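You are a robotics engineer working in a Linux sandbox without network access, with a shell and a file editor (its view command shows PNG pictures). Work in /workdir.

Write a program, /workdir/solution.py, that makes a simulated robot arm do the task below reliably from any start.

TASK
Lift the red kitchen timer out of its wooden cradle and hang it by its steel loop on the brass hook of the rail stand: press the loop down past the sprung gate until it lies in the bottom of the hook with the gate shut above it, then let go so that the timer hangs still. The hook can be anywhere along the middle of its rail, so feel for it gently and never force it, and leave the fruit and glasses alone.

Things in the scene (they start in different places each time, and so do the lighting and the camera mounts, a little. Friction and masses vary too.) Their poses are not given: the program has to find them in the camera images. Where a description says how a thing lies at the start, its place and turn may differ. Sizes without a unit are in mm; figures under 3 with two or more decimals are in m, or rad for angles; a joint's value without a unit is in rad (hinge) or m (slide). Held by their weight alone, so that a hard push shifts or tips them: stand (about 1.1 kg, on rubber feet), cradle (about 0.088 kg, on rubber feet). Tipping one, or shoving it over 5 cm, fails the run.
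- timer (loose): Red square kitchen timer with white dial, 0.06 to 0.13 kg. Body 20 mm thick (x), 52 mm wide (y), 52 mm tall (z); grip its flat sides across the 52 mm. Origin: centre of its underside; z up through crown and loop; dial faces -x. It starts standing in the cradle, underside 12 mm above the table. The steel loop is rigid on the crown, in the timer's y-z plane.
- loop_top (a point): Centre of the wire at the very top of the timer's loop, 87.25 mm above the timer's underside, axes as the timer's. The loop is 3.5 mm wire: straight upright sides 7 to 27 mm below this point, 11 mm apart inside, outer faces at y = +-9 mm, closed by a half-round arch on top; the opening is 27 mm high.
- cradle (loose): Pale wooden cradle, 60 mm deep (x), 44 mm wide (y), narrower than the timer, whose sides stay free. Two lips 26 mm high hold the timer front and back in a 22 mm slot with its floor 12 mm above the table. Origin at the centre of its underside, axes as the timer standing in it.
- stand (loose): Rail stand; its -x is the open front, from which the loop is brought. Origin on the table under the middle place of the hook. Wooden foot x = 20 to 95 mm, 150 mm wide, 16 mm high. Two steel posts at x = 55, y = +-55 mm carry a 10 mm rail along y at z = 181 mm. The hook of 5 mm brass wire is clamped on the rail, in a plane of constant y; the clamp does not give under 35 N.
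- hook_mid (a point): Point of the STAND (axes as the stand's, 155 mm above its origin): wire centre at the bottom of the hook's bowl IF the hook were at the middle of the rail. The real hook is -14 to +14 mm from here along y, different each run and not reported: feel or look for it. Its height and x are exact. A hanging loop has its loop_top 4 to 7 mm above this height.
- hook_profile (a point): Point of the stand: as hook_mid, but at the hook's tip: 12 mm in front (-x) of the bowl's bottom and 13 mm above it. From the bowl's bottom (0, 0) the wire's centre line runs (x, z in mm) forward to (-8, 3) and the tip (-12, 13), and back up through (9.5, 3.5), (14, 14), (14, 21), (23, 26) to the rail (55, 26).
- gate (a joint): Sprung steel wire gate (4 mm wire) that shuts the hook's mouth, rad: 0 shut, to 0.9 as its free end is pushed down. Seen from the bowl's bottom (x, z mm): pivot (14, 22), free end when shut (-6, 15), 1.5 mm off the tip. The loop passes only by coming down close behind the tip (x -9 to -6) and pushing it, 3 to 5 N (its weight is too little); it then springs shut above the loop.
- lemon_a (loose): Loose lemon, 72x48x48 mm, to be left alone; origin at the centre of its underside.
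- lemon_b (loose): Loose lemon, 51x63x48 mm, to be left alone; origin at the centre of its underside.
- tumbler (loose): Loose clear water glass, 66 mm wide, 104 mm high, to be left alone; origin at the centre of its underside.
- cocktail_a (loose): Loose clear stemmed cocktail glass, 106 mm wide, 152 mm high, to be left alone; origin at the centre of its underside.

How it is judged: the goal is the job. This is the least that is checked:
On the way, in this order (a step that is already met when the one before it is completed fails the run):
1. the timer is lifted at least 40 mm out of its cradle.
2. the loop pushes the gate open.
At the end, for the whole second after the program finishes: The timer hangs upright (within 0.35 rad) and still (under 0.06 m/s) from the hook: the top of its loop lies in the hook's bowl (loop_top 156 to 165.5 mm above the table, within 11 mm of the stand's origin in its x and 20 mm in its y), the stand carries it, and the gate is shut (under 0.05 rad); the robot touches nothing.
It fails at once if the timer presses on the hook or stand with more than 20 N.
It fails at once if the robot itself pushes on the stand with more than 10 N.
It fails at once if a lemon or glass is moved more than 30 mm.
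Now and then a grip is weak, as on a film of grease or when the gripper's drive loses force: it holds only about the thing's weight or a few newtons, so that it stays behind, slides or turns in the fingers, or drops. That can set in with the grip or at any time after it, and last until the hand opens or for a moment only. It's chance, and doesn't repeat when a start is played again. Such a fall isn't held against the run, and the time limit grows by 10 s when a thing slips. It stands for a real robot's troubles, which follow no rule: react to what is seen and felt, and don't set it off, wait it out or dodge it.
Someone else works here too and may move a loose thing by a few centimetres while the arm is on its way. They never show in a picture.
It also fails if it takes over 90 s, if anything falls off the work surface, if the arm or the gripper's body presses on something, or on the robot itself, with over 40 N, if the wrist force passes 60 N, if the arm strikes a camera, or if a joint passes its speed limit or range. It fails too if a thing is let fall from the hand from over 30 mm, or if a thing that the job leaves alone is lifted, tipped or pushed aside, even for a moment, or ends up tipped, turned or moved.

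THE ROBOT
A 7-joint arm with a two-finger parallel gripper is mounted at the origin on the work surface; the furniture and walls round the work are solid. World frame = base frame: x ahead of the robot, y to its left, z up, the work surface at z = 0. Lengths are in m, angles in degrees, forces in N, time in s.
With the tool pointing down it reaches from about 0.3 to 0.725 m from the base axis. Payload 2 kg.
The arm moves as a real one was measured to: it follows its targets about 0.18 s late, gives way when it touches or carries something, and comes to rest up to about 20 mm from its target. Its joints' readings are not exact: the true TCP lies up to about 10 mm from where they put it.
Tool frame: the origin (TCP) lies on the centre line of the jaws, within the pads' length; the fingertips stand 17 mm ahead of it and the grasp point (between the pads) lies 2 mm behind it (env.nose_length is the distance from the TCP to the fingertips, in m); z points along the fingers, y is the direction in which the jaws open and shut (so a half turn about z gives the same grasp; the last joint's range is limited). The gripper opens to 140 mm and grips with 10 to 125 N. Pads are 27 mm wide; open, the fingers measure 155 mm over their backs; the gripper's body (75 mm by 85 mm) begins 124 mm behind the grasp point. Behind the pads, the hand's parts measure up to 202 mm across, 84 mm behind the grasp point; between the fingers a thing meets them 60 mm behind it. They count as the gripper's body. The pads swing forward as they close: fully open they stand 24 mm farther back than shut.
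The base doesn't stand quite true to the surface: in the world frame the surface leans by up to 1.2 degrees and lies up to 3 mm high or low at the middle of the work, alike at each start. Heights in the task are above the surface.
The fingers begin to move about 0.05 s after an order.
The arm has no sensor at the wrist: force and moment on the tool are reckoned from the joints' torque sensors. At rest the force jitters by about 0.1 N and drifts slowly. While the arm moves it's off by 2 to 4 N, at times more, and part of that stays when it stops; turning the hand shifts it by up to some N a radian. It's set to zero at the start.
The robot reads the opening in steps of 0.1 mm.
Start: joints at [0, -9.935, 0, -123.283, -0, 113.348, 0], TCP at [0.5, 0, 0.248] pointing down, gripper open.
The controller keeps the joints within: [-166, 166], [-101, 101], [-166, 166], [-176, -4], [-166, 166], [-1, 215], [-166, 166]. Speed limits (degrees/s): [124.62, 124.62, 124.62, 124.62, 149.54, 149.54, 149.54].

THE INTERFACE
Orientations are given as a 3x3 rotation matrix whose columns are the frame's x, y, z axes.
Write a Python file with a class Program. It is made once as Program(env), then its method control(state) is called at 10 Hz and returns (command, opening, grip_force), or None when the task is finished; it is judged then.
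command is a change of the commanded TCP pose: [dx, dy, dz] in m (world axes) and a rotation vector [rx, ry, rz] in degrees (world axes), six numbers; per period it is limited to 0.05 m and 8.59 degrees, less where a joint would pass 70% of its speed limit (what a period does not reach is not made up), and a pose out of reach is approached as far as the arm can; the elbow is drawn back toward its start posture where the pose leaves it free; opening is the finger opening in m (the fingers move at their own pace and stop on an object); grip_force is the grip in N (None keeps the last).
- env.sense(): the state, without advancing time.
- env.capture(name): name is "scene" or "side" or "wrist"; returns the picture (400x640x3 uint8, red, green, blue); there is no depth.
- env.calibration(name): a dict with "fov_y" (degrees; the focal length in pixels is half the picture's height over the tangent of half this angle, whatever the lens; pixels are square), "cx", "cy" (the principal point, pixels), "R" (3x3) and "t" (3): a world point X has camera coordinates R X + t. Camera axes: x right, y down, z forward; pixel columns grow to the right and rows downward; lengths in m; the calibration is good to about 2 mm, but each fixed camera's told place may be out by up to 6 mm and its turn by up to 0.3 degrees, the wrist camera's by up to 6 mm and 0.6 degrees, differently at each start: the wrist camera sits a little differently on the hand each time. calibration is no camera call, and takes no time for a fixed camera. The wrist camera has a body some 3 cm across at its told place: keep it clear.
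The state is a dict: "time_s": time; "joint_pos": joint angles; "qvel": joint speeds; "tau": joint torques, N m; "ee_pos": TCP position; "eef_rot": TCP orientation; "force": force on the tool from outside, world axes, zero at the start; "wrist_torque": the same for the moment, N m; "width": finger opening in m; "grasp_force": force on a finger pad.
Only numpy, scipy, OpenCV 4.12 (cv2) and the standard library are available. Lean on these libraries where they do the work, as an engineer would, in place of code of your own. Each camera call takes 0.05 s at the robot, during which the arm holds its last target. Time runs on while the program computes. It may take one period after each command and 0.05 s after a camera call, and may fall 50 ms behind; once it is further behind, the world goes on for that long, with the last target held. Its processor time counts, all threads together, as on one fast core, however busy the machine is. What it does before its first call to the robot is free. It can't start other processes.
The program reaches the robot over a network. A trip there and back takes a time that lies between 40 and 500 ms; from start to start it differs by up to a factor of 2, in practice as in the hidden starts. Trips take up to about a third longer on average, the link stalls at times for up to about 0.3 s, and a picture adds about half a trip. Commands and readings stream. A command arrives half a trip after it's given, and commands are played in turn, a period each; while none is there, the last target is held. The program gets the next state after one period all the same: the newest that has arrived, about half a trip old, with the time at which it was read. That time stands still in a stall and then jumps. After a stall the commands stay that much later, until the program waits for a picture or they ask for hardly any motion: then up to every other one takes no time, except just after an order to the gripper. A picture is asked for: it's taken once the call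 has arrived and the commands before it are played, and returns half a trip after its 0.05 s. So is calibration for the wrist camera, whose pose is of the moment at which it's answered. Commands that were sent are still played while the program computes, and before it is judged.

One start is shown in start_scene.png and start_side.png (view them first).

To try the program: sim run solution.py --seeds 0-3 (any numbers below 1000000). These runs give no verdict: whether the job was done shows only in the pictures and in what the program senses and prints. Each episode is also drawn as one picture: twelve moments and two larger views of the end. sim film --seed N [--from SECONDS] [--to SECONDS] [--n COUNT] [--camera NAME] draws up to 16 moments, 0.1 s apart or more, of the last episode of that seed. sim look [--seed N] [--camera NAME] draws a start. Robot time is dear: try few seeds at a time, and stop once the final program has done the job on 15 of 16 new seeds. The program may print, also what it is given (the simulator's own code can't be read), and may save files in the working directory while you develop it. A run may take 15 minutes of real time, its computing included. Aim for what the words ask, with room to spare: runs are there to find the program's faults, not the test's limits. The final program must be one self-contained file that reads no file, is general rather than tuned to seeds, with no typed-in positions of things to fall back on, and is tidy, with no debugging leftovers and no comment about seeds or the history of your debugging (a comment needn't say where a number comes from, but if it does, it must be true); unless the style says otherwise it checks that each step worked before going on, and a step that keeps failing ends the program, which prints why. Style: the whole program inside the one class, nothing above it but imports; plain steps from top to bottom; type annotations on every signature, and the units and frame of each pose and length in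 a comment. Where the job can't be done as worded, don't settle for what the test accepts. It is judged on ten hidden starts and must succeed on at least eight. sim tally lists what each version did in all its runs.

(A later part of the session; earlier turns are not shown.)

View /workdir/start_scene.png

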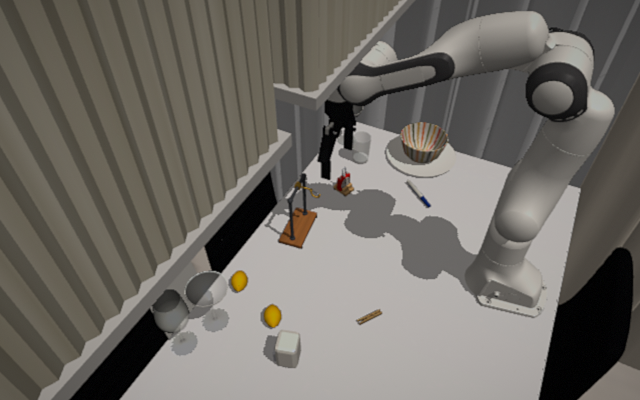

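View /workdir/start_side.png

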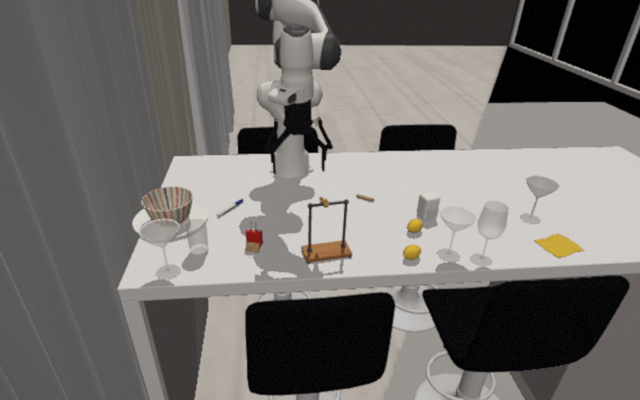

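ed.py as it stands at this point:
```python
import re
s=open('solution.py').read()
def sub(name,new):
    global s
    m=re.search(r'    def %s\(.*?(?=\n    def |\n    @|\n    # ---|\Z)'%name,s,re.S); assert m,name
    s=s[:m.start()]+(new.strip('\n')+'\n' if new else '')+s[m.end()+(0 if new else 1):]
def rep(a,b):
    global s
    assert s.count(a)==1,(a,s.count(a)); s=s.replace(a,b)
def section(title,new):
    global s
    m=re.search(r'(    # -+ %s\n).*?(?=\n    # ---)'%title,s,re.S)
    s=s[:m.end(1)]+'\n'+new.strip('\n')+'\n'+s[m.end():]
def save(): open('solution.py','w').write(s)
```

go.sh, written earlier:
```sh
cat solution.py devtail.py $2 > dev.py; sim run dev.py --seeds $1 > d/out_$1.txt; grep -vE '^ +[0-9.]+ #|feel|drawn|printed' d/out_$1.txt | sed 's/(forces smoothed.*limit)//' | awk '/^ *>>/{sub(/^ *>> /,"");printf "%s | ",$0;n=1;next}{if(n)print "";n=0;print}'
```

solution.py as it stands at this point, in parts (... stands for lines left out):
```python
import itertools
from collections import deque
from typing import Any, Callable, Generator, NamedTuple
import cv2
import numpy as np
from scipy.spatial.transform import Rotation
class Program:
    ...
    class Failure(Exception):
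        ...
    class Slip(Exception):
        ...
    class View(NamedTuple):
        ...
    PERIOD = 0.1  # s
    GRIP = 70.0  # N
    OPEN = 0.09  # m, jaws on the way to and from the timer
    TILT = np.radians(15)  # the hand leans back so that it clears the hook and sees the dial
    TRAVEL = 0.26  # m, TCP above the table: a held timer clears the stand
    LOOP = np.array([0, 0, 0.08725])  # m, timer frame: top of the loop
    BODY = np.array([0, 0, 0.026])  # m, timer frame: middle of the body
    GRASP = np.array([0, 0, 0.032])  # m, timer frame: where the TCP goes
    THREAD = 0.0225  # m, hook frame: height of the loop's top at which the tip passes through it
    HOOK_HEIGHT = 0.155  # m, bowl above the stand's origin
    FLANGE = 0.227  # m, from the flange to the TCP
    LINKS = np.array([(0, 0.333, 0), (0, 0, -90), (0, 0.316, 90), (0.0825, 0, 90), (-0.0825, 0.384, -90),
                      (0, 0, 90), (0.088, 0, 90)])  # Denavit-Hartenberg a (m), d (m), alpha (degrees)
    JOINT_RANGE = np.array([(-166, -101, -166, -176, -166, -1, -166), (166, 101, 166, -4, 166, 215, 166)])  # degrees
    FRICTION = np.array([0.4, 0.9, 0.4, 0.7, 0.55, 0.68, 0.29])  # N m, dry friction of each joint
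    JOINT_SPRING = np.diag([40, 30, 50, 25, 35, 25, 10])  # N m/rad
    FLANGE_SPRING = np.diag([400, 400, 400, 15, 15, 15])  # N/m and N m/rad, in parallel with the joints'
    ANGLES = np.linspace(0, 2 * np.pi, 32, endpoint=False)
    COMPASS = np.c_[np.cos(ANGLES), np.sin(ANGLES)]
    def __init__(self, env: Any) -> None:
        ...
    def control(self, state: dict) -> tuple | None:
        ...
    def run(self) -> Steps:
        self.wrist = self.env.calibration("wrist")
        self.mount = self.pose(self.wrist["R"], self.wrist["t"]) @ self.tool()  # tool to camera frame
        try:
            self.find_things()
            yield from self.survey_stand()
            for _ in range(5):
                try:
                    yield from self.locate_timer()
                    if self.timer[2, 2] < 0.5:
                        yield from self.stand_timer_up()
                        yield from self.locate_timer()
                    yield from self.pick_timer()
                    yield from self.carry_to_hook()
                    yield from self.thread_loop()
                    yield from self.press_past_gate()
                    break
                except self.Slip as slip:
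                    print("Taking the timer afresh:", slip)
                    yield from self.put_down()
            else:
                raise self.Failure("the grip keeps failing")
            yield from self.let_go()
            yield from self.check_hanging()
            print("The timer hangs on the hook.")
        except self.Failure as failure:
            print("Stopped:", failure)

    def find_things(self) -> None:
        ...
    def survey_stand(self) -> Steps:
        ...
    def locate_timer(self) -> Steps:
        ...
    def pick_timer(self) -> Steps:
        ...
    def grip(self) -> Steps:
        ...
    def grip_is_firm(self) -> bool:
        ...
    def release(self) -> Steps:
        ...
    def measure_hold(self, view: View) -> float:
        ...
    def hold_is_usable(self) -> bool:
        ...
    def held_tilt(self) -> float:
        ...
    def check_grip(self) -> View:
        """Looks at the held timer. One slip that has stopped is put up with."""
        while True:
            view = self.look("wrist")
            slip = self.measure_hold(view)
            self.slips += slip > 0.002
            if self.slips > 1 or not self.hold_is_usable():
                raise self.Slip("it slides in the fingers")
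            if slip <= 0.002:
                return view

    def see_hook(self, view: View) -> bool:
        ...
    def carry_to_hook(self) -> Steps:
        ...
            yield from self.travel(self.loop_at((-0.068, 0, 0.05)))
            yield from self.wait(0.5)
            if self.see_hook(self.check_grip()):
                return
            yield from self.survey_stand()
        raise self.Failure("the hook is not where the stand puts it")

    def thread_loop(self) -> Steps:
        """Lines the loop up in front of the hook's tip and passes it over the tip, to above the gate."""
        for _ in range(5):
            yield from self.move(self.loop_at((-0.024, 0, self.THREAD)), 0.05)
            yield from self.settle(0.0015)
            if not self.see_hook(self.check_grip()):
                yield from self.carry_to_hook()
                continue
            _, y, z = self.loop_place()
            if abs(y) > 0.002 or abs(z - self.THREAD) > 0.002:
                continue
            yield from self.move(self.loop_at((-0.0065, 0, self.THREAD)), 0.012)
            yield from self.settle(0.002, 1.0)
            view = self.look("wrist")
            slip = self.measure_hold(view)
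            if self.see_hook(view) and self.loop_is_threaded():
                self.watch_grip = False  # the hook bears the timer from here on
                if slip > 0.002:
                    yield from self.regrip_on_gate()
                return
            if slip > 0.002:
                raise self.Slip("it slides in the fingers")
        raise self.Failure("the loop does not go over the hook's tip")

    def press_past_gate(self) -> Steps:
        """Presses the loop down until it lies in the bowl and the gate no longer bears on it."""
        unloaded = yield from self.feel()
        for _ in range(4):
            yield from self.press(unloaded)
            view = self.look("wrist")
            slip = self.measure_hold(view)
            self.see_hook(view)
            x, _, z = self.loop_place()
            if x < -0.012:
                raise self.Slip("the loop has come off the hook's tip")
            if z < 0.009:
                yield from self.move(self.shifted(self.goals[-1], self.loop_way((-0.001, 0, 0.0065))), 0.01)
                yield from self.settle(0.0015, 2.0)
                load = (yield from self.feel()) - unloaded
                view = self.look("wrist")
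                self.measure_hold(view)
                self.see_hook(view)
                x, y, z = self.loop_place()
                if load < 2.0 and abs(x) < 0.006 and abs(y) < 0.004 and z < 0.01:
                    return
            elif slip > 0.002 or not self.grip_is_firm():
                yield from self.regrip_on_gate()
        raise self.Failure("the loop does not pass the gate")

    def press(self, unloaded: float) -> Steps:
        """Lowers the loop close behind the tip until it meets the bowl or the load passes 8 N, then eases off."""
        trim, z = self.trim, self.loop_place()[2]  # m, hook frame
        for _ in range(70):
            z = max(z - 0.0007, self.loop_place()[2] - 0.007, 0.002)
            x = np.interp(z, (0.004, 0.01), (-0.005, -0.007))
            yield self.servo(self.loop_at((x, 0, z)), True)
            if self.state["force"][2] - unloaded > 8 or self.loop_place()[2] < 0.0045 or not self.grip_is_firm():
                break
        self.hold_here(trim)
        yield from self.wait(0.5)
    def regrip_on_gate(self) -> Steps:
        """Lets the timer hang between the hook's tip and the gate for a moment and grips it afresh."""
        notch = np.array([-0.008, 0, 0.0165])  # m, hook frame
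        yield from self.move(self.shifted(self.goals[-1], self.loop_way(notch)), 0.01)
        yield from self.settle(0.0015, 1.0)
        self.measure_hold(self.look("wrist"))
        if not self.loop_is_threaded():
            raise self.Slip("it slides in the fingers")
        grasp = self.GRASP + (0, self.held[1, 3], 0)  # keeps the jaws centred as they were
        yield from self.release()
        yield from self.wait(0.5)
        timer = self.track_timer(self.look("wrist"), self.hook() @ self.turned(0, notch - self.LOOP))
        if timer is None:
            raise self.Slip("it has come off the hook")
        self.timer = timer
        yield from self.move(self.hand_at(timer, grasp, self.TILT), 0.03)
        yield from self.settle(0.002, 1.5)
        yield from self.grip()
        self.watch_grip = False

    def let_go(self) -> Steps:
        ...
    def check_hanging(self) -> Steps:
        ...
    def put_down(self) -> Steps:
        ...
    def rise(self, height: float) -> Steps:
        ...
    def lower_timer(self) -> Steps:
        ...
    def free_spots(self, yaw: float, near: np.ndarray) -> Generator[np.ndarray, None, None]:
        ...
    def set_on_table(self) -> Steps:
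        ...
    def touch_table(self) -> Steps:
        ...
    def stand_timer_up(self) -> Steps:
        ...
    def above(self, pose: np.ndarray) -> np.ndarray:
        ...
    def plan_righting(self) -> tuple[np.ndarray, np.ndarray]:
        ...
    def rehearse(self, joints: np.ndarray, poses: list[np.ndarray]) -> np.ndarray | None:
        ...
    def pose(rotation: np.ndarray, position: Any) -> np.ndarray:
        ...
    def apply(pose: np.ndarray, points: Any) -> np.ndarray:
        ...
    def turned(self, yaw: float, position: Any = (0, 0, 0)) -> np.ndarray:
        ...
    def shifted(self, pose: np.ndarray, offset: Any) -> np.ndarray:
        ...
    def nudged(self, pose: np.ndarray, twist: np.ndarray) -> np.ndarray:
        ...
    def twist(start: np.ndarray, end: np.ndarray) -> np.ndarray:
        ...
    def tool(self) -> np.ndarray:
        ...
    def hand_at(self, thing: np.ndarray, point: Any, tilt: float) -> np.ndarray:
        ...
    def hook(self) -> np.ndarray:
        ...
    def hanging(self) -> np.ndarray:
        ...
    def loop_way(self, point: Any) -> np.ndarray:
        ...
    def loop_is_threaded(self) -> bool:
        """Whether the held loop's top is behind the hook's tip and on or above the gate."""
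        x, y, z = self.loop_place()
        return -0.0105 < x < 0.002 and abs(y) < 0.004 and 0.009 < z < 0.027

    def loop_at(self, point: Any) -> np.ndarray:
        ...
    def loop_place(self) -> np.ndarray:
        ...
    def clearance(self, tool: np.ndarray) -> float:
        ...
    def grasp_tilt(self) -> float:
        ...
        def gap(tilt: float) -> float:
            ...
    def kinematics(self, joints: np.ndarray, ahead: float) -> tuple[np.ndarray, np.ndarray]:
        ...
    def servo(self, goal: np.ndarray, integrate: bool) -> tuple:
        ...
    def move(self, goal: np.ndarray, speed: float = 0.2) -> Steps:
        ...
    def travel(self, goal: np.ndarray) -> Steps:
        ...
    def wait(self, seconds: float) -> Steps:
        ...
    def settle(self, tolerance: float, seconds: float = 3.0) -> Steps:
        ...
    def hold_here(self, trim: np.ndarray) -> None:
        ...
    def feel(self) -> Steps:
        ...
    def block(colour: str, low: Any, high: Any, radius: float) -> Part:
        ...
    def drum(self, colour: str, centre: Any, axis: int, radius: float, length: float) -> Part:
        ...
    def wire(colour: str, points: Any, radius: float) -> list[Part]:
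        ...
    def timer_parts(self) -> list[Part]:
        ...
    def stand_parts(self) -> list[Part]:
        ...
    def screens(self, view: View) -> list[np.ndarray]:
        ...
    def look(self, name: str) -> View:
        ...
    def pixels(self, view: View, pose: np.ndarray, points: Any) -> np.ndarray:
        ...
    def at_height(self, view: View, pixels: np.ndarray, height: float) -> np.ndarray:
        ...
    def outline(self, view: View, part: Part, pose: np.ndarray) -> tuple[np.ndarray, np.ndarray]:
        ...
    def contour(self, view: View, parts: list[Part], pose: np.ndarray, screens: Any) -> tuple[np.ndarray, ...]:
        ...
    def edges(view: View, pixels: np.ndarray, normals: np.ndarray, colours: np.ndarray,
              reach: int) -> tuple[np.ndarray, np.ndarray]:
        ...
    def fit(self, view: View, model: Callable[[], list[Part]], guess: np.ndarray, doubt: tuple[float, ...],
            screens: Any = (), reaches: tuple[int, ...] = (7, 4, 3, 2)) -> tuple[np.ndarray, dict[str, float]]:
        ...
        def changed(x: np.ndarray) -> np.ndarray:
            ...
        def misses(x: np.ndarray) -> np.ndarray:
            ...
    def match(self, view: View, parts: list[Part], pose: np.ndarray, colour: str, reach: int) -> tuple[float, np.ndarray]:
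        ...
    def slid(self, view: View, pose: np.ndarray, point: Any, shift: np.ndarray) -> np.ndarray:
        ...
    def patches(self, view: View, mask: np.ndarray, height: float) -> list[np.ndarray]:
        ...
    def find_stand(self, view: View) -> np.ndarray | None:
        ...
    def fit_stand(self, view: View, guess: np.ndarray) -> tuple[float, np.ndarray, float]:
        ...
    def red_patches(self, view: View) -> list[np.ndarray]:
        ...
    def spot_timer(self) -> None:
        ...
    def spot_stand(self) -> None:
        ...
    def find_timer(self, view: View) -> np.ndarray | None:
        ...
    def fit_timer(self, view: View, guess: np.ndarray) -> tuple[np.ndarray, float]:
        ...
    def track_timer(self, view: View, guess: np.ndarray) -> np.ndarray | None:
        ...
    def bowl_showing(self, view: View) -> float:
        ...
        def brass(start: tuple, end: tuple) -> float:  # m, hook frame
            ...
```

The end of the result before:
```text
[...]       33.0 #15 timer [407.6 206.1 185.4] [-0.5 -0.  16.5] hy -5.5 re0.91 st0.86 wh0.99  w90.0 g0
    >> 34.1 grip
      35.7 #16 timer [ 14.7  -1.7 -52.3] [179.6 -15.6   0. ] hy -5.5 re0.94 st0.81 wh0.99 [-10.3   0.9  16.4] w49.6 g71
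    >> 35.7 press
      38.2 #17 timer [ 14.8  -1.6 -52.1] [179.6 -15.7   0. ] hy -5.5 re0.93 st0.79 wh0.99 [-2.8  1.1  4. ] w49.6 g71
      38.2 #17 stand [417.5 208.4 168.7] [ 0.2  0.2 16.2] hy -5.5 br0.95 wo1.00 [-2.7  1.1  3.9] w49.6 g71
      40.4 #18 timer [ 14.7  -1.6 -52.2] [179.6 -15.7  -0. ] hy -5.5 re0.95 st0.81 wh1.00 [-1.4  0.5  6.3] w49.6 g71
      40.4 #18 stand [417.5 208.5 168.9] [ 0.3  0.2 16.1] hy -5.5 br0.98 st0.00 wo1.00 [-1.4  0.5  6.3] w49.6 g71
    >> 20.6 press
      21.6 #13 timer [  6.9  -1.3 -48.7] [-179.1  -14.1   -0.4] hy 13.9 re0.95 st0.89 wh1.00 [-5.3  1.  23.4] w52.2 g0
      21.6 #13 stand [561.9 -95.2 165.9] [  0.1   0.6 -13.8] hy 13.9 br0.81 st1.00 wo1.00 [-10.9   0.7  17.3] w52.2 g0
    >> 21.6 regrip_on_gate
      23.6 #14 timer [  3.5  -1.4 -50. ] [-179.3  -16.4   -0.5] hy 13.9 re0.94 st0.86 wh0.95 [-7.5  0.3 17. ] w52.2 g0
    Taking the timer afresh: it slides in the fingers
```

```bash
cd /workdir; python3 - <<'E'
from ed import *
rep("return -0.0105 < x < 0.002","return -0.0128 < x < 0.002")
rep("notch = np.array([-0.008, 0, 0.0165])","notch = np.array([-0.009, 0, 0.017])")
sub('thread_loop','''
    def thread_loop(self) -> Steps:
        """Lines the loop up in front of the hook's tip and passes it over the tip, to above the gate."""
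        for _ in range(6):
            self.watch_grip = True
            yield from self.move(self.loop_at((-0.024, 0, self.THREAD)), 0.05)
            yield from self.settle(0.0015)
            if not self.see_hook(self.check_grip()):
                yield from self.carry_to_hook()
                continue
            _, y, z = self.loop_place()
            if abs(y) > 0.002 or abs(z - self.THREAD) > 0.002:
                continue
            self.watch_grip = False  # should the grip fail from here on, the hook catches the timer
            yield from self.move(self.loop_at((-0.0065, 0, self.THREAD)), 0.012)
            yield from self.settle(0.002, 1.0)
            view = self.look("wrist")
            slipped = self.measure_hold(view) > self.SLIP
            if self.see_hook(view) and self.loop_is_threaded():
                if slipped:
                    yield from self.regrip_on_gate()
                return
            if slipped:
                raise self.Slip("it slides in the fingers")
        raise self.Failure("the loop does not go over the hook's tip")
''')
sub('press_past_gate','''
    def press_past_gate(self) -> Steps:
        """Presses the loop down until it lies in the bowl and the gate no longer bears on it."""
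        unloaded = yield from self.feel()
        for _ in range(4):
            yield from self.press(unloaded)
            view = self.look("wrist")
            slipped = self.measure_hold(view) > self.SLIP or not self.grip_is_firm()
            self.see_hook(view)
            x, _, z = self.loop_place()
            if self.loop_is_threaded():
                if slipped:
                    yield from self.regrip_on_gate()
            elif x > -0.009 and z <= 0.009:
                if (yield from self.ease_into_bowl(unloaded)):
                    return
            else:
                raise self.Slip("the loop has come off the hook's tip")
        raise self.Failure("the loop does not pass the gate")

    def ease_into_bowl(self, unloaded: float) -> Steps:
        """Holds the loop just over the bowl's bottom; True if it gets there and no gate pushes it up."""
        yield from self.move(self.shifted(self.goals[-1], self.loop_way((-0.001, 0, 0.0065))), 0.01)
        yield from self.settle(0.0015, 2.0)
        load = (yield from self.feel()) - unloaded
        view = self.look("wrist")
        self.measure_hold(view)
        self.see_hook(view)
        x, y, z = self.loop_place()
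        return bool(load < 2.0 and abs(x) < 0.006 and abs(y) < 0.004 and z < 0.01)
''')
rep("self.slips += slip > 0.002","self.slips += slip > self.SLIP")
rep("if slip <= 0.002:","if slip <= self.SLIP:")
rep("    OPEN =","    SLIP = 0.002  # m, a smaller change of the timer's place in the hand is noise\n    OPEN =")
save()
E
sh go.sh 19 inj_a.py; sh go.sh 21-22 inj_b.py
```

```bash
cd /workdir; cat solution.py
```

```text
seed 19: ran (46.94 s, 0.52 s of it while the program computed)
  peaks : {'wrist_N': 5.45, 'joint_speed': 0.41}
    KEY 7235
0.5 survey_stand | 3.1 locate_timer | 6.3 pick_timer | 9.9 grip | 17.3 carry_to_hook | 20.9 thread_loop | 25.4 press_past_gate | 25.7 press | 29.4 regrip_on_gate | 34.9 grip | 36.2 press | 38.8 ease_into_bowl | 
    << 41.2 ease_into_bowl True
41.2 let_go | 44.0 check_hanging | 
      FINAL gate 0.36 loop [0.2 0.5 3.1] tilt 1.4
    The timer hangs on the hook.
1 run
seed 21: ran (38.69 s, 0.53 s of it while the program computed)
  peaks : {'wrist_N': 6.35, 'joint_speed': 0.42}
    KEY 6277
0.5 survey_stand | 3.0 locate_timer | 5.5 pick_timer | 9.7 grip | 13.3 carry_to_hook | 15.4 thread_loop | 20.3 press_past_gate | 20.6 press | 21.6 regrip_on_gate | 26.6 grip | 27.9 press | 30.6 ease_into_bowl | 
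    << 33.0 ease_into_bowl True
33.0 let_go | 35.8 check_hanging | 
      FINAL gate 0.49 loop [-0.4 -0.2  3.6] tilt 0.5
    The timer hangs on the hook.
seed 22: ran (42.84 s, 0.62 s of it while the program computed)
  peaks : {'wrist_N': 3.94, 'joint_speed': 0.48}
    KEY 6484
0.6 survey_stand | 3.5 locate_timer | 6.3 pick_timer | 10.6 grip | 14.3 carry_to_hook | 18.1 thread_loop | 23.1 press_past_gate | 23.5 press | 24.6 regrip_on_gate | 30.3 grip | 31.7 press | 34.4 ease_into_bowl | 
    << 37.0 ease_into_bowl True
37.0 let_go | 39.8 check_hanging | 
      FINAL gate 0.56 loop [0.6 1.1 3. ] tilt 1.7
    The timer hangs on the hook.
2 run
```

```text
import itertools
from collections import deque
from typing import Any, Callable, Generator, NamedTuple

import cv2
import numpy as np
from scipy.spatial.transform import Rotation


class Program:
    """Takes the timer from its cradle and hangs it on the gated hook.

    Lengths are in m and angles in rad unless marked. A pose is a 4x4 matrix, in the world frame
    unless marked. The hook frame has the stand's axes and its origin at the wire's centre in the
    bottom of the bowl. The steps are generators that yield one command per period; see run().
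    """

    Steps = Generator[tuple, None, Any]
    Part = tuple[str, np.ndarray, float]  # colour, points and radius of a rounded hull (m, own frame)

    class Failure(Exception):
        """The job cannot go on."""

    class Slip(Exception):
        """The grip has failed and the timer has to be taken afresh."""

    class View(NamedTuple):
        maps: dict[str, np.ndarray]  # one picture per colour
        focal: float  # pixels
        centre: np.ndarray  # pixels
        from_world: np.ndarray  # world frame to camera frame
        tool: np.ndarray  # TCP pose when the picture was taken

    PERIOD = 0.1  # s
    GRIP = 70.0  # N
    SLIP = 0.002  # m, a smaller change of the timer's place in the hand is noise
    OPEN = 0.09  # m, jaws on the way to and from the timer
    TILT = np.radians(15)  # the hand leans back so that it clears the hook and sees the dial
    TRAVEL = 0.26  # m, TCP above the table: a held timer clears the stand
    LOOP = np.array([0, 0, 0.08725])  # m, timer frame: top of the loop
    BODY = np.array([0, 0, 0.026])  # m, timer frame: middle of the body
    GRASP = np.array([0, 0, 0.032])  # m, timer frame: where the TCP goes
    THREAD = 0.0225  # m, hook frame: height of the loop's top at which the tip passes through it
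    HOOK_HEIGHT = 0.155  # m, bowl above the stand's origin
    FLANGE = 0.227  # m, from the flange to the TCP
    LINKS = np.array([(0, 0.333, 0), (0, 0, -90), (0, 0.316, 90), (0.0825, 0, 90), (-0.0825, 0.384, -90),
                      (0, 0, 90), (0.088, 0, 90)])  # Denavit-Hartenberg a (m), d (m), alpha (degrees)
    JOINT_RANGE = np.array([(-166, -101, -166, -176, -166, -1, -166), (166, 101, 166, -4, 166, 215, 166)])  # degrees
    FRICTION = np.array([0.4, 0.9, 0.4, 0.7, 0.55, 0.68, 0.29])  # N m, dry friction of each joint
    JOINT_SPRING = np.diag([40, 30, 50, 25, 35, 25, 10])  # N m/rad
    FLANGE_SPRING = np.diag([400, 400, 400, 15, 15, 15])  # N/m and N m/rad, in parallel with the joints'
    ANGLES = np.linspace(0, 2 * np.pi, 32, endpoint=False)
    COMPASS = np.c_[np.cos(ANGLES), np.sin(ANGLES)]

    def __init__(self, env: Any) -> None:
        self.env = env
        self.state = env.sense()
        self.command = self.tool()  # pose last sent to the arm
        self.goals = deque([self.tool()], maxlen=5)  # poses wanted in the last periods
        self.trim = np.zeros(6)  # integral term, world axes: m and rad
        self.elapsed = 0.0  # s between the last two states
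        self.opening = 0.14  # m
        self.hook_y = 0.0  # m, stand frame
        self.table = 0.0  # m, height of the table as the wrist camera sees it
        self.held: np.ndarray | None = None  # timer's pose in the tool frame while it is gripped
        self.watch_grip = False
        self.dial = True  # False when the timer's back faces the hand and stands in for its -x side
        self.steps = self.run()

    def control(self, state: dict) -> tuple | None:
        self.elapsed = state["time_s"] - self.state["time_s"]
        self.state = state
        return next(self.steps, None)

    # ------------------------------------------------------------------ the job

    def run(self) -> Steps:
        self.wrist = self.env.calibration("wrist")
        self.mount = self.pose(self.wrist["R"], self.wrist["t"]) @ self.tool()  # tool to camera frame
        try:
            self.find_things()
            yield from self.survey_stand()
            for _ in range(5):
                try:
                    yield from self.locate_timer()
                    if self.timer[2, 2] < 0.5:
                        yield from self.stand_timer_up()
                        yield from self.locate_timer()
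                    yield from self.pick_timer()
                    yield from self.carry_to_hook()
                    yield from self.thread_loop()
                    yield from self.press_past_gate()
                    break
                except self.Slip as slip:
                    print("Taking the timer afresh:", slip)
                    yield from self.put_down()
            else:
                raise self.Failure("the grip keeps failing")
            yield from self.let_go()
            yield from self.check_hanging()
            print("The timer hangs on the hook.")
        except self.Failure as failure:
            print("Stopped:", failure)

    def find_things(self) -> None:
        """Rough poses of the stand and the timer from the fixed cameras."""
        self.spot_timer()
        self.cradle = self.timer[:3, 3]  # m, world frame
        self.spot_stand()

    def survey_stand(self) -> Steps:
        """Measures the stand and the hook's place on the rail with the wrist camera."""
        points = [(-0.03, 0, 0.235), (-0.045, 0, 0.19)] if self.held is None else [(0.05, 0, 0.27)]  # m, stand frame
        for point in points:
            for _ in range(3):
                yield from self.travel(self.hand_at(self.stand, point, self.TILT))
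                yield from self.wait(0.5)
                stand = self.find_stand(self.look("wrist"))
                if stand is not None:
                    self.stand, self.table = stand, stand[2, 3]
                    break
                self.spot_stand()
            else:
                raise self.Failure("the wrist camera does not show the stand")

    def locate_timer(self) -> Steps:
        """Measures the timer from above with the wrist camera."""
        self.opening = self.OPEN
        for _ in range(3):
            hovers = [self.hand_at(self.timer, self.GRASP + (0, 0, up), self.grasp_tilt()) for up in (0.12, 0.17, 0.22)]
            yield from self.travel(max(hovers, key=lambda pose: min(self.clearance(pose), 0.03)))
            yield from self.wait(0.5)
            timer = self.find_timer(self.look("wrist"))
            if timer is not None:
                self.timer = timer
                return
            self.spot_timer()
        raise self.Failure("the timer is not to be found standing or lying flat")

    def pick_timer(self) -> Steps:
        """Comes down on the standing timer, grips its sides and lifts it."""
        for height, tolerance in ((0.065, 0.007), (0.0, 0.004)):  # m, above the grasp
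            for _ in range(3):
                yield from self.move(self.hand_at(self.timer, self.GRASP + (0, 0, height), self.grasp_tilt()), 0.08)
                yield from self.settle(tolerance / 2)
                view = self.look("wrist")
                timer = self.track_timer(view, self.timer)
                timer = self.find_timer(view) if timer is None else timer
                if timer is None or timer[2, 2] < 0.9:
                    raise self.Slip("it no longer stands where it did")
                self.timer = timer
                miss = self.twist(self.tool(), self.hand_at(timer, self.GRASP + (0, 0, height), 0))
                if np.linalg.norm(miss[:3]) < tolerance and abs(miss[5]) < 0.12:
                    break
                if np.linalg.norm(miss[:2]) > 0.012 and height == 0:
                    raise self.Slip("it has been moved")
            else:
                raise self.Failure("the hand does not line up with the timer")
        yield from self.grip()
        for rise in (0.01, 0.05):  # m; after the first the cradle's lips still guide the timer
            yield from self.move(self.shifted(self.goals[-1], (0, 0, rise)), 0.05)
            yield from self.wait(0.3)
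            self.check_grip()

    def grip(self) -> Steps:
        """Closes the jaws on the timer; opens and closes them again if they do not bite."""
        for _ in range(3):
            self.opening = 0.0
            yield from self.wait(1.1)
            if self.grip_is_firm():
                self.held = np.linalg.inv(self.tool()) @ self.timer
                self.measure_hold(self.look("wrist"))
                self.watch_grip, self.slips = True, 0
                return
            yield from self.release()
        raise self.Slip("the jaws do not hold it")

    def grip_is_firm(self) -> bool:
        return 0.045 < self.state["width"] < 0.055 and self.state["grasp_force"] > 0.7 * self.GRIP

    def release(self) -> Steps:
        self.opening, self.held, self.watch_grip = self.OPEN, None, False
        yield from self.wait(0.8)

    def measure_hold(self, view: View) -> float:
        """Measures the timer's pose in the hand; returns how far (m) it has slipped since the last time."""
        before = view.tool @ self.held
        timer = None
        for turn in (0, 0.35, -0.35, 0.7, -0.7, 1.1, -1.1, 1.5, -1.5):
            if timer is None and self.state["width"] > 0.04:
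                spin = self.pose(Rotation.from_euler("y", turn).as_matrix(), (0, 0, 0))
                timer = self.track_timer(view, view.tool @ spin @ self.held)
        if timer is None:
            raise self.Slip("it is not seen in the hand")
        self.held = np.linalg.inv(view.tool) @ timer
        return max(np.linalg.norm(self.apply(timer, p) - self.apply(before, p)) for p in (self.LOOP, self.BODY))

    def hold_is_usable(self) -> bool:
        """Whether the timer sits deep and straight enough in the jaws to be hung."""
        body = self.apply(self.held, self.BODY)
        return abs(body[0]) < 0.014 and -0.012 < body[2] < 0.022 and 0.05 < self.held_tilt() < 0.48

    def held_tilt(self) -> float:
        """The hand's tilt when the held timer is upright."""
        return np.arctan2(self.held[2, 0], -self.held[2, 2])

    def check_grip(self) -> View:
        """Looks at the held timer. One slip that has stopped is put up with."""
        while True:
            view = self.look("wrist")
            slip = self.measure_hold(view)
            self.slips += slip > self.SLIP
            if self.slips > 1 or not self.hold_is_usable():
                raise self.Slip("it slides in the fingers")
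            if slip <= self.SLIP:
                return view

    def see_hook(self, view: View) -> bool:
        """Refines the stand's pose from what shows round the held timer; False if it is not where it was."""
        stand, hook_y, hook = self.stand, self.hook_y, self.hook()
        self.stand, share = self.fit(view, self.stand_parts, stand, (0.003, 0.004, 0.008, 0.0003), self.screens(view))
        moved = np.linalg.norm(self.twist(hook, self.hook())[:3])
        if moved < 0.005 and share.get("brass", 0) > 0.45 and share.get("wood", 1) > 0.8:
            return True
        self.stand, self.hook_y = stand, hook_y
        return False

    def carry_to_hook(self) -> Steps:
        for _ in range(3):
            yield from self.travel(self.loop_at((-0.068, 0, 0.05)))
            yield from self.wait(0.5)
            if self.see_hook(self.check_grip()):
                return
            yield from self.survey_stand()
        raise self.Failure("the hook is not where the stand puts it")

    def thread_loop(self) -> Steps:
        """Lines the loop up in front of the hook's tip and passes it over the tip, to above the gate."""
        for _ in range(6):
            self.watch_grip = True
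            yield from self.move(self.loop_at((-0.024, 0, self.THREAD)), 0.05)
            yield from self.settle(0.0015)
            if not self.see_hook(self.check_grip()):
                yield from self.carry_to_hook()
                continue
            _, y, z = self.loop_place()
            if abs(y) > 0.002 or abs(z - self.THREAD) > 0.002:
                continue
            self.watch_grip = False  # should the grip fail from here on, the hook catches the timer
            yield from self.move(self.loop_at((-0.0065, 0, self.THREAD)), 0.012)
            yield from self.settle(0.002, 1.0)
            view = self.look("wrist")
            slipped = self.measure_hold(view) > self.SLIP
            if self.see_hook(view) and self.loop_is_threaded():
                if slipped:
                    yield from self.regrip_on_gate()
                return
            if slipped:
                raise self.Slip("it slides in the fingers")
        raise self.Failure("the loop does not go over the hook's tip")

    def press_past_gate(self) -> Steps:
        """Presses the loop down until it lies in the bowl and the gate no longer bears on it."""
        unloaded = yield from self.feel()
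        for _ in range(4):
            yield from self.press(unloaded)
            view = self.look("wrist")
            slipped = self.measure_hold(view) > self.SLIP or not self.grip_is_firm()
            self.see_hook(view)
            x, _, z = self.loop_place()
            if self.loop_is_threaded():
                if slipped:
                    yield from self.regrip_on_gate()
            elif x > -0.009 and z <= 0.009:
                if (yield from self.ease_into_bowl(unloaded)):
                    return
            else:
                raise self.Slip("the loop has come off the hook's tip")
        raise self.Failure("the loop does not pass the gate")

    def ease_into_bowl(self, unloaded: float) -> Steps:
        """Holds the loop just over the bowl's bottom; True if it gets there and no gate pushes it up."""
        yield from self.move(self.shifted(self.goals[-1], self.loop_way((-0.001, 0, 0.0065))), 0.01)
        yield from self.settle(0.0015, 2.0)
        load = (yield from self.feel()) - unloaded
        view = self.look("wrist")
        self.measure_hold(view)
        self.see_hook(view)
        x, y, z = self.loop_place()
        return bool(load < 2.0 and abs(x) < 0.006 and abs(y) < 0.004 and z < 0.01)

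    def press(self, unloaded: float) -> Steps:
        """Lowers the loop close behind the tip until it meets the bowl or the load passes 8 N, then eases off."""
        trim, z = self.trim, self.loop_place()[2]  # m, hook frame
        for _ in range(70):
            z = max(z - 0.0007, self.loop_place()[2] - 0.007, 0.002)
            x = np.interp(z, (0.004, 0.01), (-0.005, -0.007))
            yield self.servo(self.loop_at((x, 0, z)), True)
            if self.state["force"][2] - unloaded > 8 or self.loop_place()[2] < 0.0045 or not self.grip_is_firm():
                break
        self.hold_here(trim)
        yield from self.wait(0.5)

    def regrip_on_gate(self) -> Steps:
        """Lets the timer hang between the hook's tip and the gate for a moment and grips it afresh."""
        notch = np.array([-0.009, 0, 0.017])  # m, hook frame
        yield from self.move(self.shifted(self.goals[-1], self.loop_way(notch)), 0.01)
< truncated lines 308-713 >
...e = image[::8, ::8].reshape(-1, 3)
        grey = some[(some.min(1) > 50) & (some.min(1) > 0.7 * some.max(1))].sum(0) + 1
        r, g, b = cv2.split(image * (grey.mean() / grey))
        red = np.maximum(r - g - np.maximum(g - b, 0), 0)
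        maps = {"red": red, "white": -red, "wood": np.maximum(r - b, 0),
                "brass": np.maximum(g - b - 0.55 * abs(r - g), 0), "steel": (r + g + b) / 3}
        focal = len(image) / 2 / np.tan(np.radians(lens["fov_y"]) / 2)
        return self.View(maps, focal, np.array([lens["cx"], lens["cy"]]), from_world, self.tool())

    def pixels(self, view: View, pose: np.ndarray, points: Any) -> np.ndarray:
        """Where points of a thing's frame appear in the picture."""
        seen = self.apply(view.from_world @ pose, points)
        return seen[..., :2] / seen[..., 2:] * view.focal + view.centre

    def at_height(self, view: View, pixels: np.ndarray, height: float) -> np.ndarray:
        """World points at a height that appear at the given pixels."""
        camera = np.linalg.inv(view.from_world)
        rays = np.c_[(pixels - view.centre) / view.focal, np.ones(len(pixels))] @ camera[:3, :3].T
        return camera[:3, 3] + rays * (height - camera[2, 3]) / rays[:, 2:]

    def outline(self, view: View, part: Part, pose: np.ndarray) -> tuple[np.ndarray, np.ndarray]:
        """A part's outline as a polygon, in the camera frame and in pixels."""
        points = self.apply(view.from_world @ pose, part[1])
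        points[:, 2] = np.maximum(points[:, 2], 0.02)
        reach = points[:, :2] / points[:, 2:] @ self.COMPASS.T
        normals = np.c_[self.COMPASS, -reach.max(0)]
        points = points[reach.argmax(0)] + part[2] * normals / np.linalg.norm(normals, axis=1)[:, None]
        return points, points[:, :2] / points[:, 2:] * view.focal + view.centre

    def contour(self, view: View, parts: list[Part], pose: np.ndarray, screens: Any) -> tuple[np.ndarray, ...]:
        """Visible outline points, 2 pixels apart: place in the thing's frame, pixel, outward normal, colour."""
        outlines = [self.outline(view, part, pose) for part in parts]
        found = []
        for index, (points, polygon) in enumerate(outlines):
            if not parts[index][0]:
                continue
            sides = np.roll(polygon, -1, 0) - polygon
            lengths = np.linalg.norm(sides, axis=1) + 1e-9
            ends = np.r_[0, np.cumsum(lengths)]
            along = np.arange(1, min(ends[-1], 2000), 2.0)
            k = np.searchsorted(ends, along) - 1
            share = (along - ends[k]) / lengths[k]
            depth = 1 / ((1 - share) / points[k, 2] + share / points[(k + 1) % len(points), 2])
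            found.append((polygon[k] + share[:, None] * sides[k], depth,
                          sides[k, ::-1] * (1, -1) / lengths[k, None], np.full(len(k), index)))
        pixels, depth, normals, owner = map(np.concatenate, zip(*found))
        colours = np.array([part[0] for part in parts])[owner]
        height, width = view.maps["red"].shape
        visible = ((pixels > 4) & (pixels < (width - 4, height - 4))).all(1)
        beside = pixels + normals
        for index, polygon in enumerate([polygon for _, polygon in outlines] + list(screens)):
            near = visible & (beside > polygon.min(0)).all(1) & (beside < polygon.max(0)).all(1)
            if index < len(parts):
                near &= (owner < index) | ((owner > index) & (colours == parts[index][0]))
            outward = (np.roll(polygon, -1, 0) - polygon)[:, ::-1] * (1, -1)
            visible[near] = (beside[near] @ outward.T - (polygon * outward).sum(1)).max(1) > 1e-6
        points = np.c_[(pixels - view.centre) / view.focal, np.ones(len(depth))] * depth[:, None]
        points = self.apply(np.linalg.inv(view.from_world @ pose), points)
        return points[visible], pixels[visible], normals[visible], colours[visible]

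    @staticmethod
    def edges(view: View, pixels: np.ndarray, normals: np.ndarray, colours: np.ndarray,
              reach: int) -> tuple[np.ndarray, np.ndarray]:
        """How many pixels along each normal the colour ends, and whether it does so within reach."""
        offsets = np.arange(-reach - 2, reach + 2.25, 0.5)
        probes = (pixels[:, None] + normals[:, None] * offsets[:, None]).astype(np.float32)
        values = np.zeros(probes.shape[:2], np.float32)
        for colour in set(colours):
            values[colours == colour] = cv2.remap(view.maps[colour], probes[colours == colour], None, cv2.INTER_LINEAR)
        inner, outer, offsets = values[:, :-4], values[:, 4:], offsets[2:-2]
        drop = np.where((colours == "steel")[:, None], abs(inner - outer), inner - outer)
        merit = drop / (np.maximum(abs(inner), abs(outer)) + 20) * np.exp(-0.5 * (offsets / (reach + 1)) ** 2)
        rows, k = np.arange(len(drop)), merit[:, 2:-2].argmax(1) + 2
        found = (merit[rows, k] > 0.15) & (k > 2) & (k < len(offsets) - 3)
        for _ in range(2):
            k = np.clip(k + drop[rows[:, None], k[:, None] + (-1, 0, 1)].argmax(1) - 1, 2, len(offsets) - 3)
        before, peak, after = drop[rows, k - 1], drop[rows, k], drop[rows, k + 1]
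        vertex = 0.5 * (before - after) / np.minimum(before - 2 * peak + after, -1e-3)
        return offsets[k] + 0.5 * np.clip(vertex, -1, 1), found

    def fit(self, view: View, model: Callable[[], list[Part]], guess: np.ndarray, doubt: tuple[float, ...],
            screens: Any = (), reaches: tuple[int, ...] = (7, 4, 3, 2)) -> tuple[np.ndarray, dict[str, float]]:
        """Fits a model's outline to the picture's edges; brass parts may slide along y (hook_y).

        doubt: how far the guess may be out in place (m), tilt (rad), turn about its z (rad) and hook_y (m).
        Returns the pose and, per colour, the share of the outline that lies on an edge.
        """
        pivot = model()[-1][1].mean(0)  # m, thing's frame: the end that matters, the gate or the loop
        prior = np.repeat(doubt, (3, 2, 1, 1)) ** -2.0
        change, hook_y = np.zeros(7), self.hook_y

        def changed(x: np.ndarray) -> np.ndarray:
            turn = Rotation.from_rotvec(x[3:6]).as_matrix()
            return guess @ self.pose(turn, x[:3] + pivot - turn @ pivot)

        def misses(x: np.ndarray) -> np.ndarray:
            moved = self.pixels(view, changed(x), points + slides * (hook_y + x[6] - self.hook_y))
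            return ((moved - pixels) * normals).sum(1) - offsets

        for reach in reaches:
            points, pixels, normals, colours = self.contour(view, model(), changed(change), screens)
            if len(points) < 20:
                return guess, {}
            offsets, found = self.edges(view, pixels, normals, colours, reach)
            found &= (colours != "steel") | (reach <= 3)
            slides = np.outer(colours == "brass", (0, 1, 0))
            slope = np.array([(misses(change + 1e-5 * unit) - misses(change)) / 1e-5 for unit in np.eye(7)])
            for _ in range(4):
                miss = misses(change)
                weighted = slope * found / (1 + (4 * miss / reach) ** 2)
                change -= np.linalg.solve(weighted @ slope.T + np.diag(prior), weighted @ miss + prior * change)
            good = found & (abs(misses(change)) < 1)
            self.hook_y = hook_y + change[6]
        return changed(change), {str(colour): good[colours == colour].mean() for colour in set(colours)}

    def match(self, view: View, parts: list[Part], pose: np.ndarray, colour: str, reach: int) -> tuple[float, np.ndarray]:
        """Correlation of the picture with the parts of one colour, and the shift in pixels that gives it."""
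        shape = np.zeros(view.maps[colour].shape, np.uint8)
        for part in parts:
            polygon = np.round(self.outline(view, part, pose)[1] * 8).astype(np.int32)
            cv2.fillConvexPoly(shape, polygon, int(part[0] == colour), shift=3)
        x, y, w, h = cv2.boundingRect(shape)
        if w == 0:
            return 0.0, np.zeros(2)
        rim = 6
        window = np.s_[y:y + h + 2 * (reach + rim), x:x + w + 2 * (reach + rim)]
        strength, light = (np.pad(view.maps[key], reach + rim)[window] for key in (colour, "steel"))
        scores = cv2.matchTemplate(np.minimum(3 * strength / (light + 15), 1),
                                   np.pad(shape[y:y + h, x:x + w], rim).astype(np.float32), cv2.TM_CCOEFF_NORMED)
        _, score, _, place = cv2.minMaxLoc(scores)
        return score, np.array(place) - reach

    def slid(self, view: View, pose: np.ndarray, point: Any, shift: np.ndarray) -> np.ndarray:
        """The pose moved level so that a point of its frame moves by a shift in pixels."""
        place = self.apply(pose, point)
        return self.shifted(pose, self.at_height(view, self.pixels(view, pose, [point]) + shift, place[2])[0] - place)

    def patches(self, view: View, mask: np.ndarray, height: float) -> list[np.ndarray]:
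        """Middles of the mask's largest solid patches within the arm's reach, as world points at a height."""
        solid = cv2.morphologyEx(mask.astype(np.uint8), cv2.MORPH_OPEN, np.ones((3, 3), np.uint8))
        solid = cv2.morphologyEx(solid, cv2.MORPH_CLOSE, np.ones((5, 5), np.uint8))
        _, _, stats, centres = cv2.connectedComponentsWithStats(solid)
        places, areas = self.at_height(view, centres[1:], height), stats[1:, cv2.CC_STAT_AREA]
        wanted = (places[:, 0] > 0.25) & (np.linalg.norm(places[:, :2], axis=1) < 0.8) & (areas > 15)
        return [places[i] for i in np.argsort(-areas) if wanted[i]][:3]

    def find_stand(self, view: View) -> np.ndarray | None:
        """Searches the whole picture for the stand by its wooden foot; sets hook_y."""
        maps, foot = view.maps, self.stand_parts()[:1]
        wood = (maps["wood"] > 0.2 * maps["steel"] + 5) & (maps["brass"] < 0.27 * maps["wood"])
        for place in self.patches(view, wood & (maps["red"] < 0.6 * maps["wood"]), self.table + 0.012):
            guesses = [self.turned(yaw, (*place[:2], self.table)) @ self.turned(0, (-0.0575, 0, 0))
                       for yaw in np.radians(np.arange(-42, 43, 6))]
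            guess = max(guesses, key=lambda pose: self.match(view, foot, pose, "wood", 45)[0])
            fits = [self.fit_stand(view, self.shifted(guess, (0, 0, up))) for up in (-0.012, 0, 0.012, 0.024)]
            score, stand, hook_y = max(fits, key=lambda fit: fit[0])
            if score > 1.8:
                self.hook_y = hook_y
                return stand
        return None

    def fit_stand(self, view: View, guess: np.ndarray) -> tuple[float, np.ndarray, float]:
        """Score (3 at best), pose and hook_y of the stand, from a guess at the table's height."""
        self.hook_y, foot = 0.0, self.stand_parts()[:1]
        guess = self.slid(view, guess, (0.0575, 0, 0.01), self.match(view, foot, guess, "wood", 45)[1])
        guess, _ = self.fit(view, lambda: foot, guess, (0.001, 0.001, 0.1, 0.01), reaches=(5, 3))
        shift = self.match(view, self.stand_parts(), guess, "brass", 30)[1]
        self.hook_y = np.clip((np.linalg.inv(guess) @ self.slid(view, guess, (0.04, 0, 0.18), shift))[1, 3], -0.014, 0.014)
        stand, share = self.fit(view, self.stand_parts, guess, (0.015, 0.01, 0.05, 0.01), reaches=(7, 4, 3, 3, 2))
        return sum(share.values()) * (stand[2, 2] > np.cos(0.05)), stand, self.hook_y

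    def red_patches(self, view: View) -> list[np.ndarray]:
        """Middles of the red patches that may be the timer, world frame."""
        red = view.maps["red"]
        return self.patches(view, (red > 12) & (red > 0.7 * view.maps["wood"]), self.table + 0.03)

    def spot_timer(self) -> None:
        """Takes the timer's rough place from a fixed camera."""
        for name in ("side", "scene"):
            places = self.red_patches(self.look(name))
            if places:
                self.timer = self.turned(0, (*places[0][:2], self.table + 0.012))
                return
        raise self.Failure("the fixed cameras do not show the timer")

    def spot_stand(self) -> None:
        """Takes the stand's rough pose from a fixed camera."""
        for name in ("side", "scene"):
            stand = self.find_stand(self.look(name))
            if stand is not None:
                self.stand = self.shifted(stand, (0, 0, self.table - stand[2, 3]))
                return
        raise self.Failure("the fixed cameras do not show the stand")

    def find_timer(self, view: View) -> np.ndarray | None:
        """Searches the whole wrist picture for the timer, standing or lying flat; sets dial."""
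        heading = np.arctan2(view.tool[0, 1], -view.tool[1, 1])
        standing = [self.turned(heading + yaw, (0, 0, 0.006)) for yaw in np.radians(np.arange(-75, 76, 15))]
        flat = self.pose(Rotation.from_euler("y", np.pi / 2).as_matrix(), (-0.026, 0, 0.01))
        lying = [self.turned(yaw) @ flat for yaw in np.radians(np.arange(0, 360, 15))]
        for place in self.red_patches(view):
            for self.dial, poses, tries in ((True, standing, 1), (True, lying, 8), (False, standing + lying, 10)):
                guesses = [self.shifted(pose, (*place[:2], self.table)) for pose in poses]
                guesses.sort(key=lambda pose: -self.match(view, self.timer_parts(), pose, "red", 25)[0])
                timer, score = max((self.fit_timer(view, guess) for guess in guesses[:tries]), key=lambda fit: fit[1])
                if score > 0 and max(timer[2, 2], -timer[2, 0]) > 0.94:
                    return timer
        self.dial = True
        return None

    def fit_timer(self, view: View, guess: np.ndarray) -> tuple[np.ndarray, float]:
        """The timer's pose near a guess, and a score that is 0 if its outline does not fit the picture."""
        _, shift = self.match(view, self.timer_parts(), guess, "red", 30)
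        timer = self.slid(view, guess, self.BODY, shift)
        for _ in range(2):
            timer, share = self.fit(view, self.timer_parts, timer, (0.01, 0.08, 0.08, 0.01), reaches=(5, 3, 3, 2))
            body = min(share.get("red", 0), share.get("white", 0) if self.dial else 1)
            if body > 0.7:
                break
        return timer, share["red"] + share.get("steel", 0) if body > 0.5 else 0.0

    def track_timer(self, view: View, guess: np.ndarray) -> np.ndarray | None:
        timer, score = self.fit_timer(view, guess)
        return timer if score > 0 else None

    def bowl_showing(self, view: View) -> float:
        """How much brass shows, next to the hook's stem, where a gate held down by the loop would cover the bowl."""
        def brass(start: tuple, end: tuple) -> float:  # m, hook frame
            pixels = self.pixels(view, self.hook(), np.linspace(start, end, 10)).astype(np.float32)
            return cv2.remap(view.maps["brass"], pixels[None], None, cv2.INTER_LINEAR).mean()
        return brass((0.0096, 0, 0.0132), (0.0062, 0, 0.0064)) / (brass((0.023, 0, 0.026), (0.04, 0, 0.026)) + 1)
```

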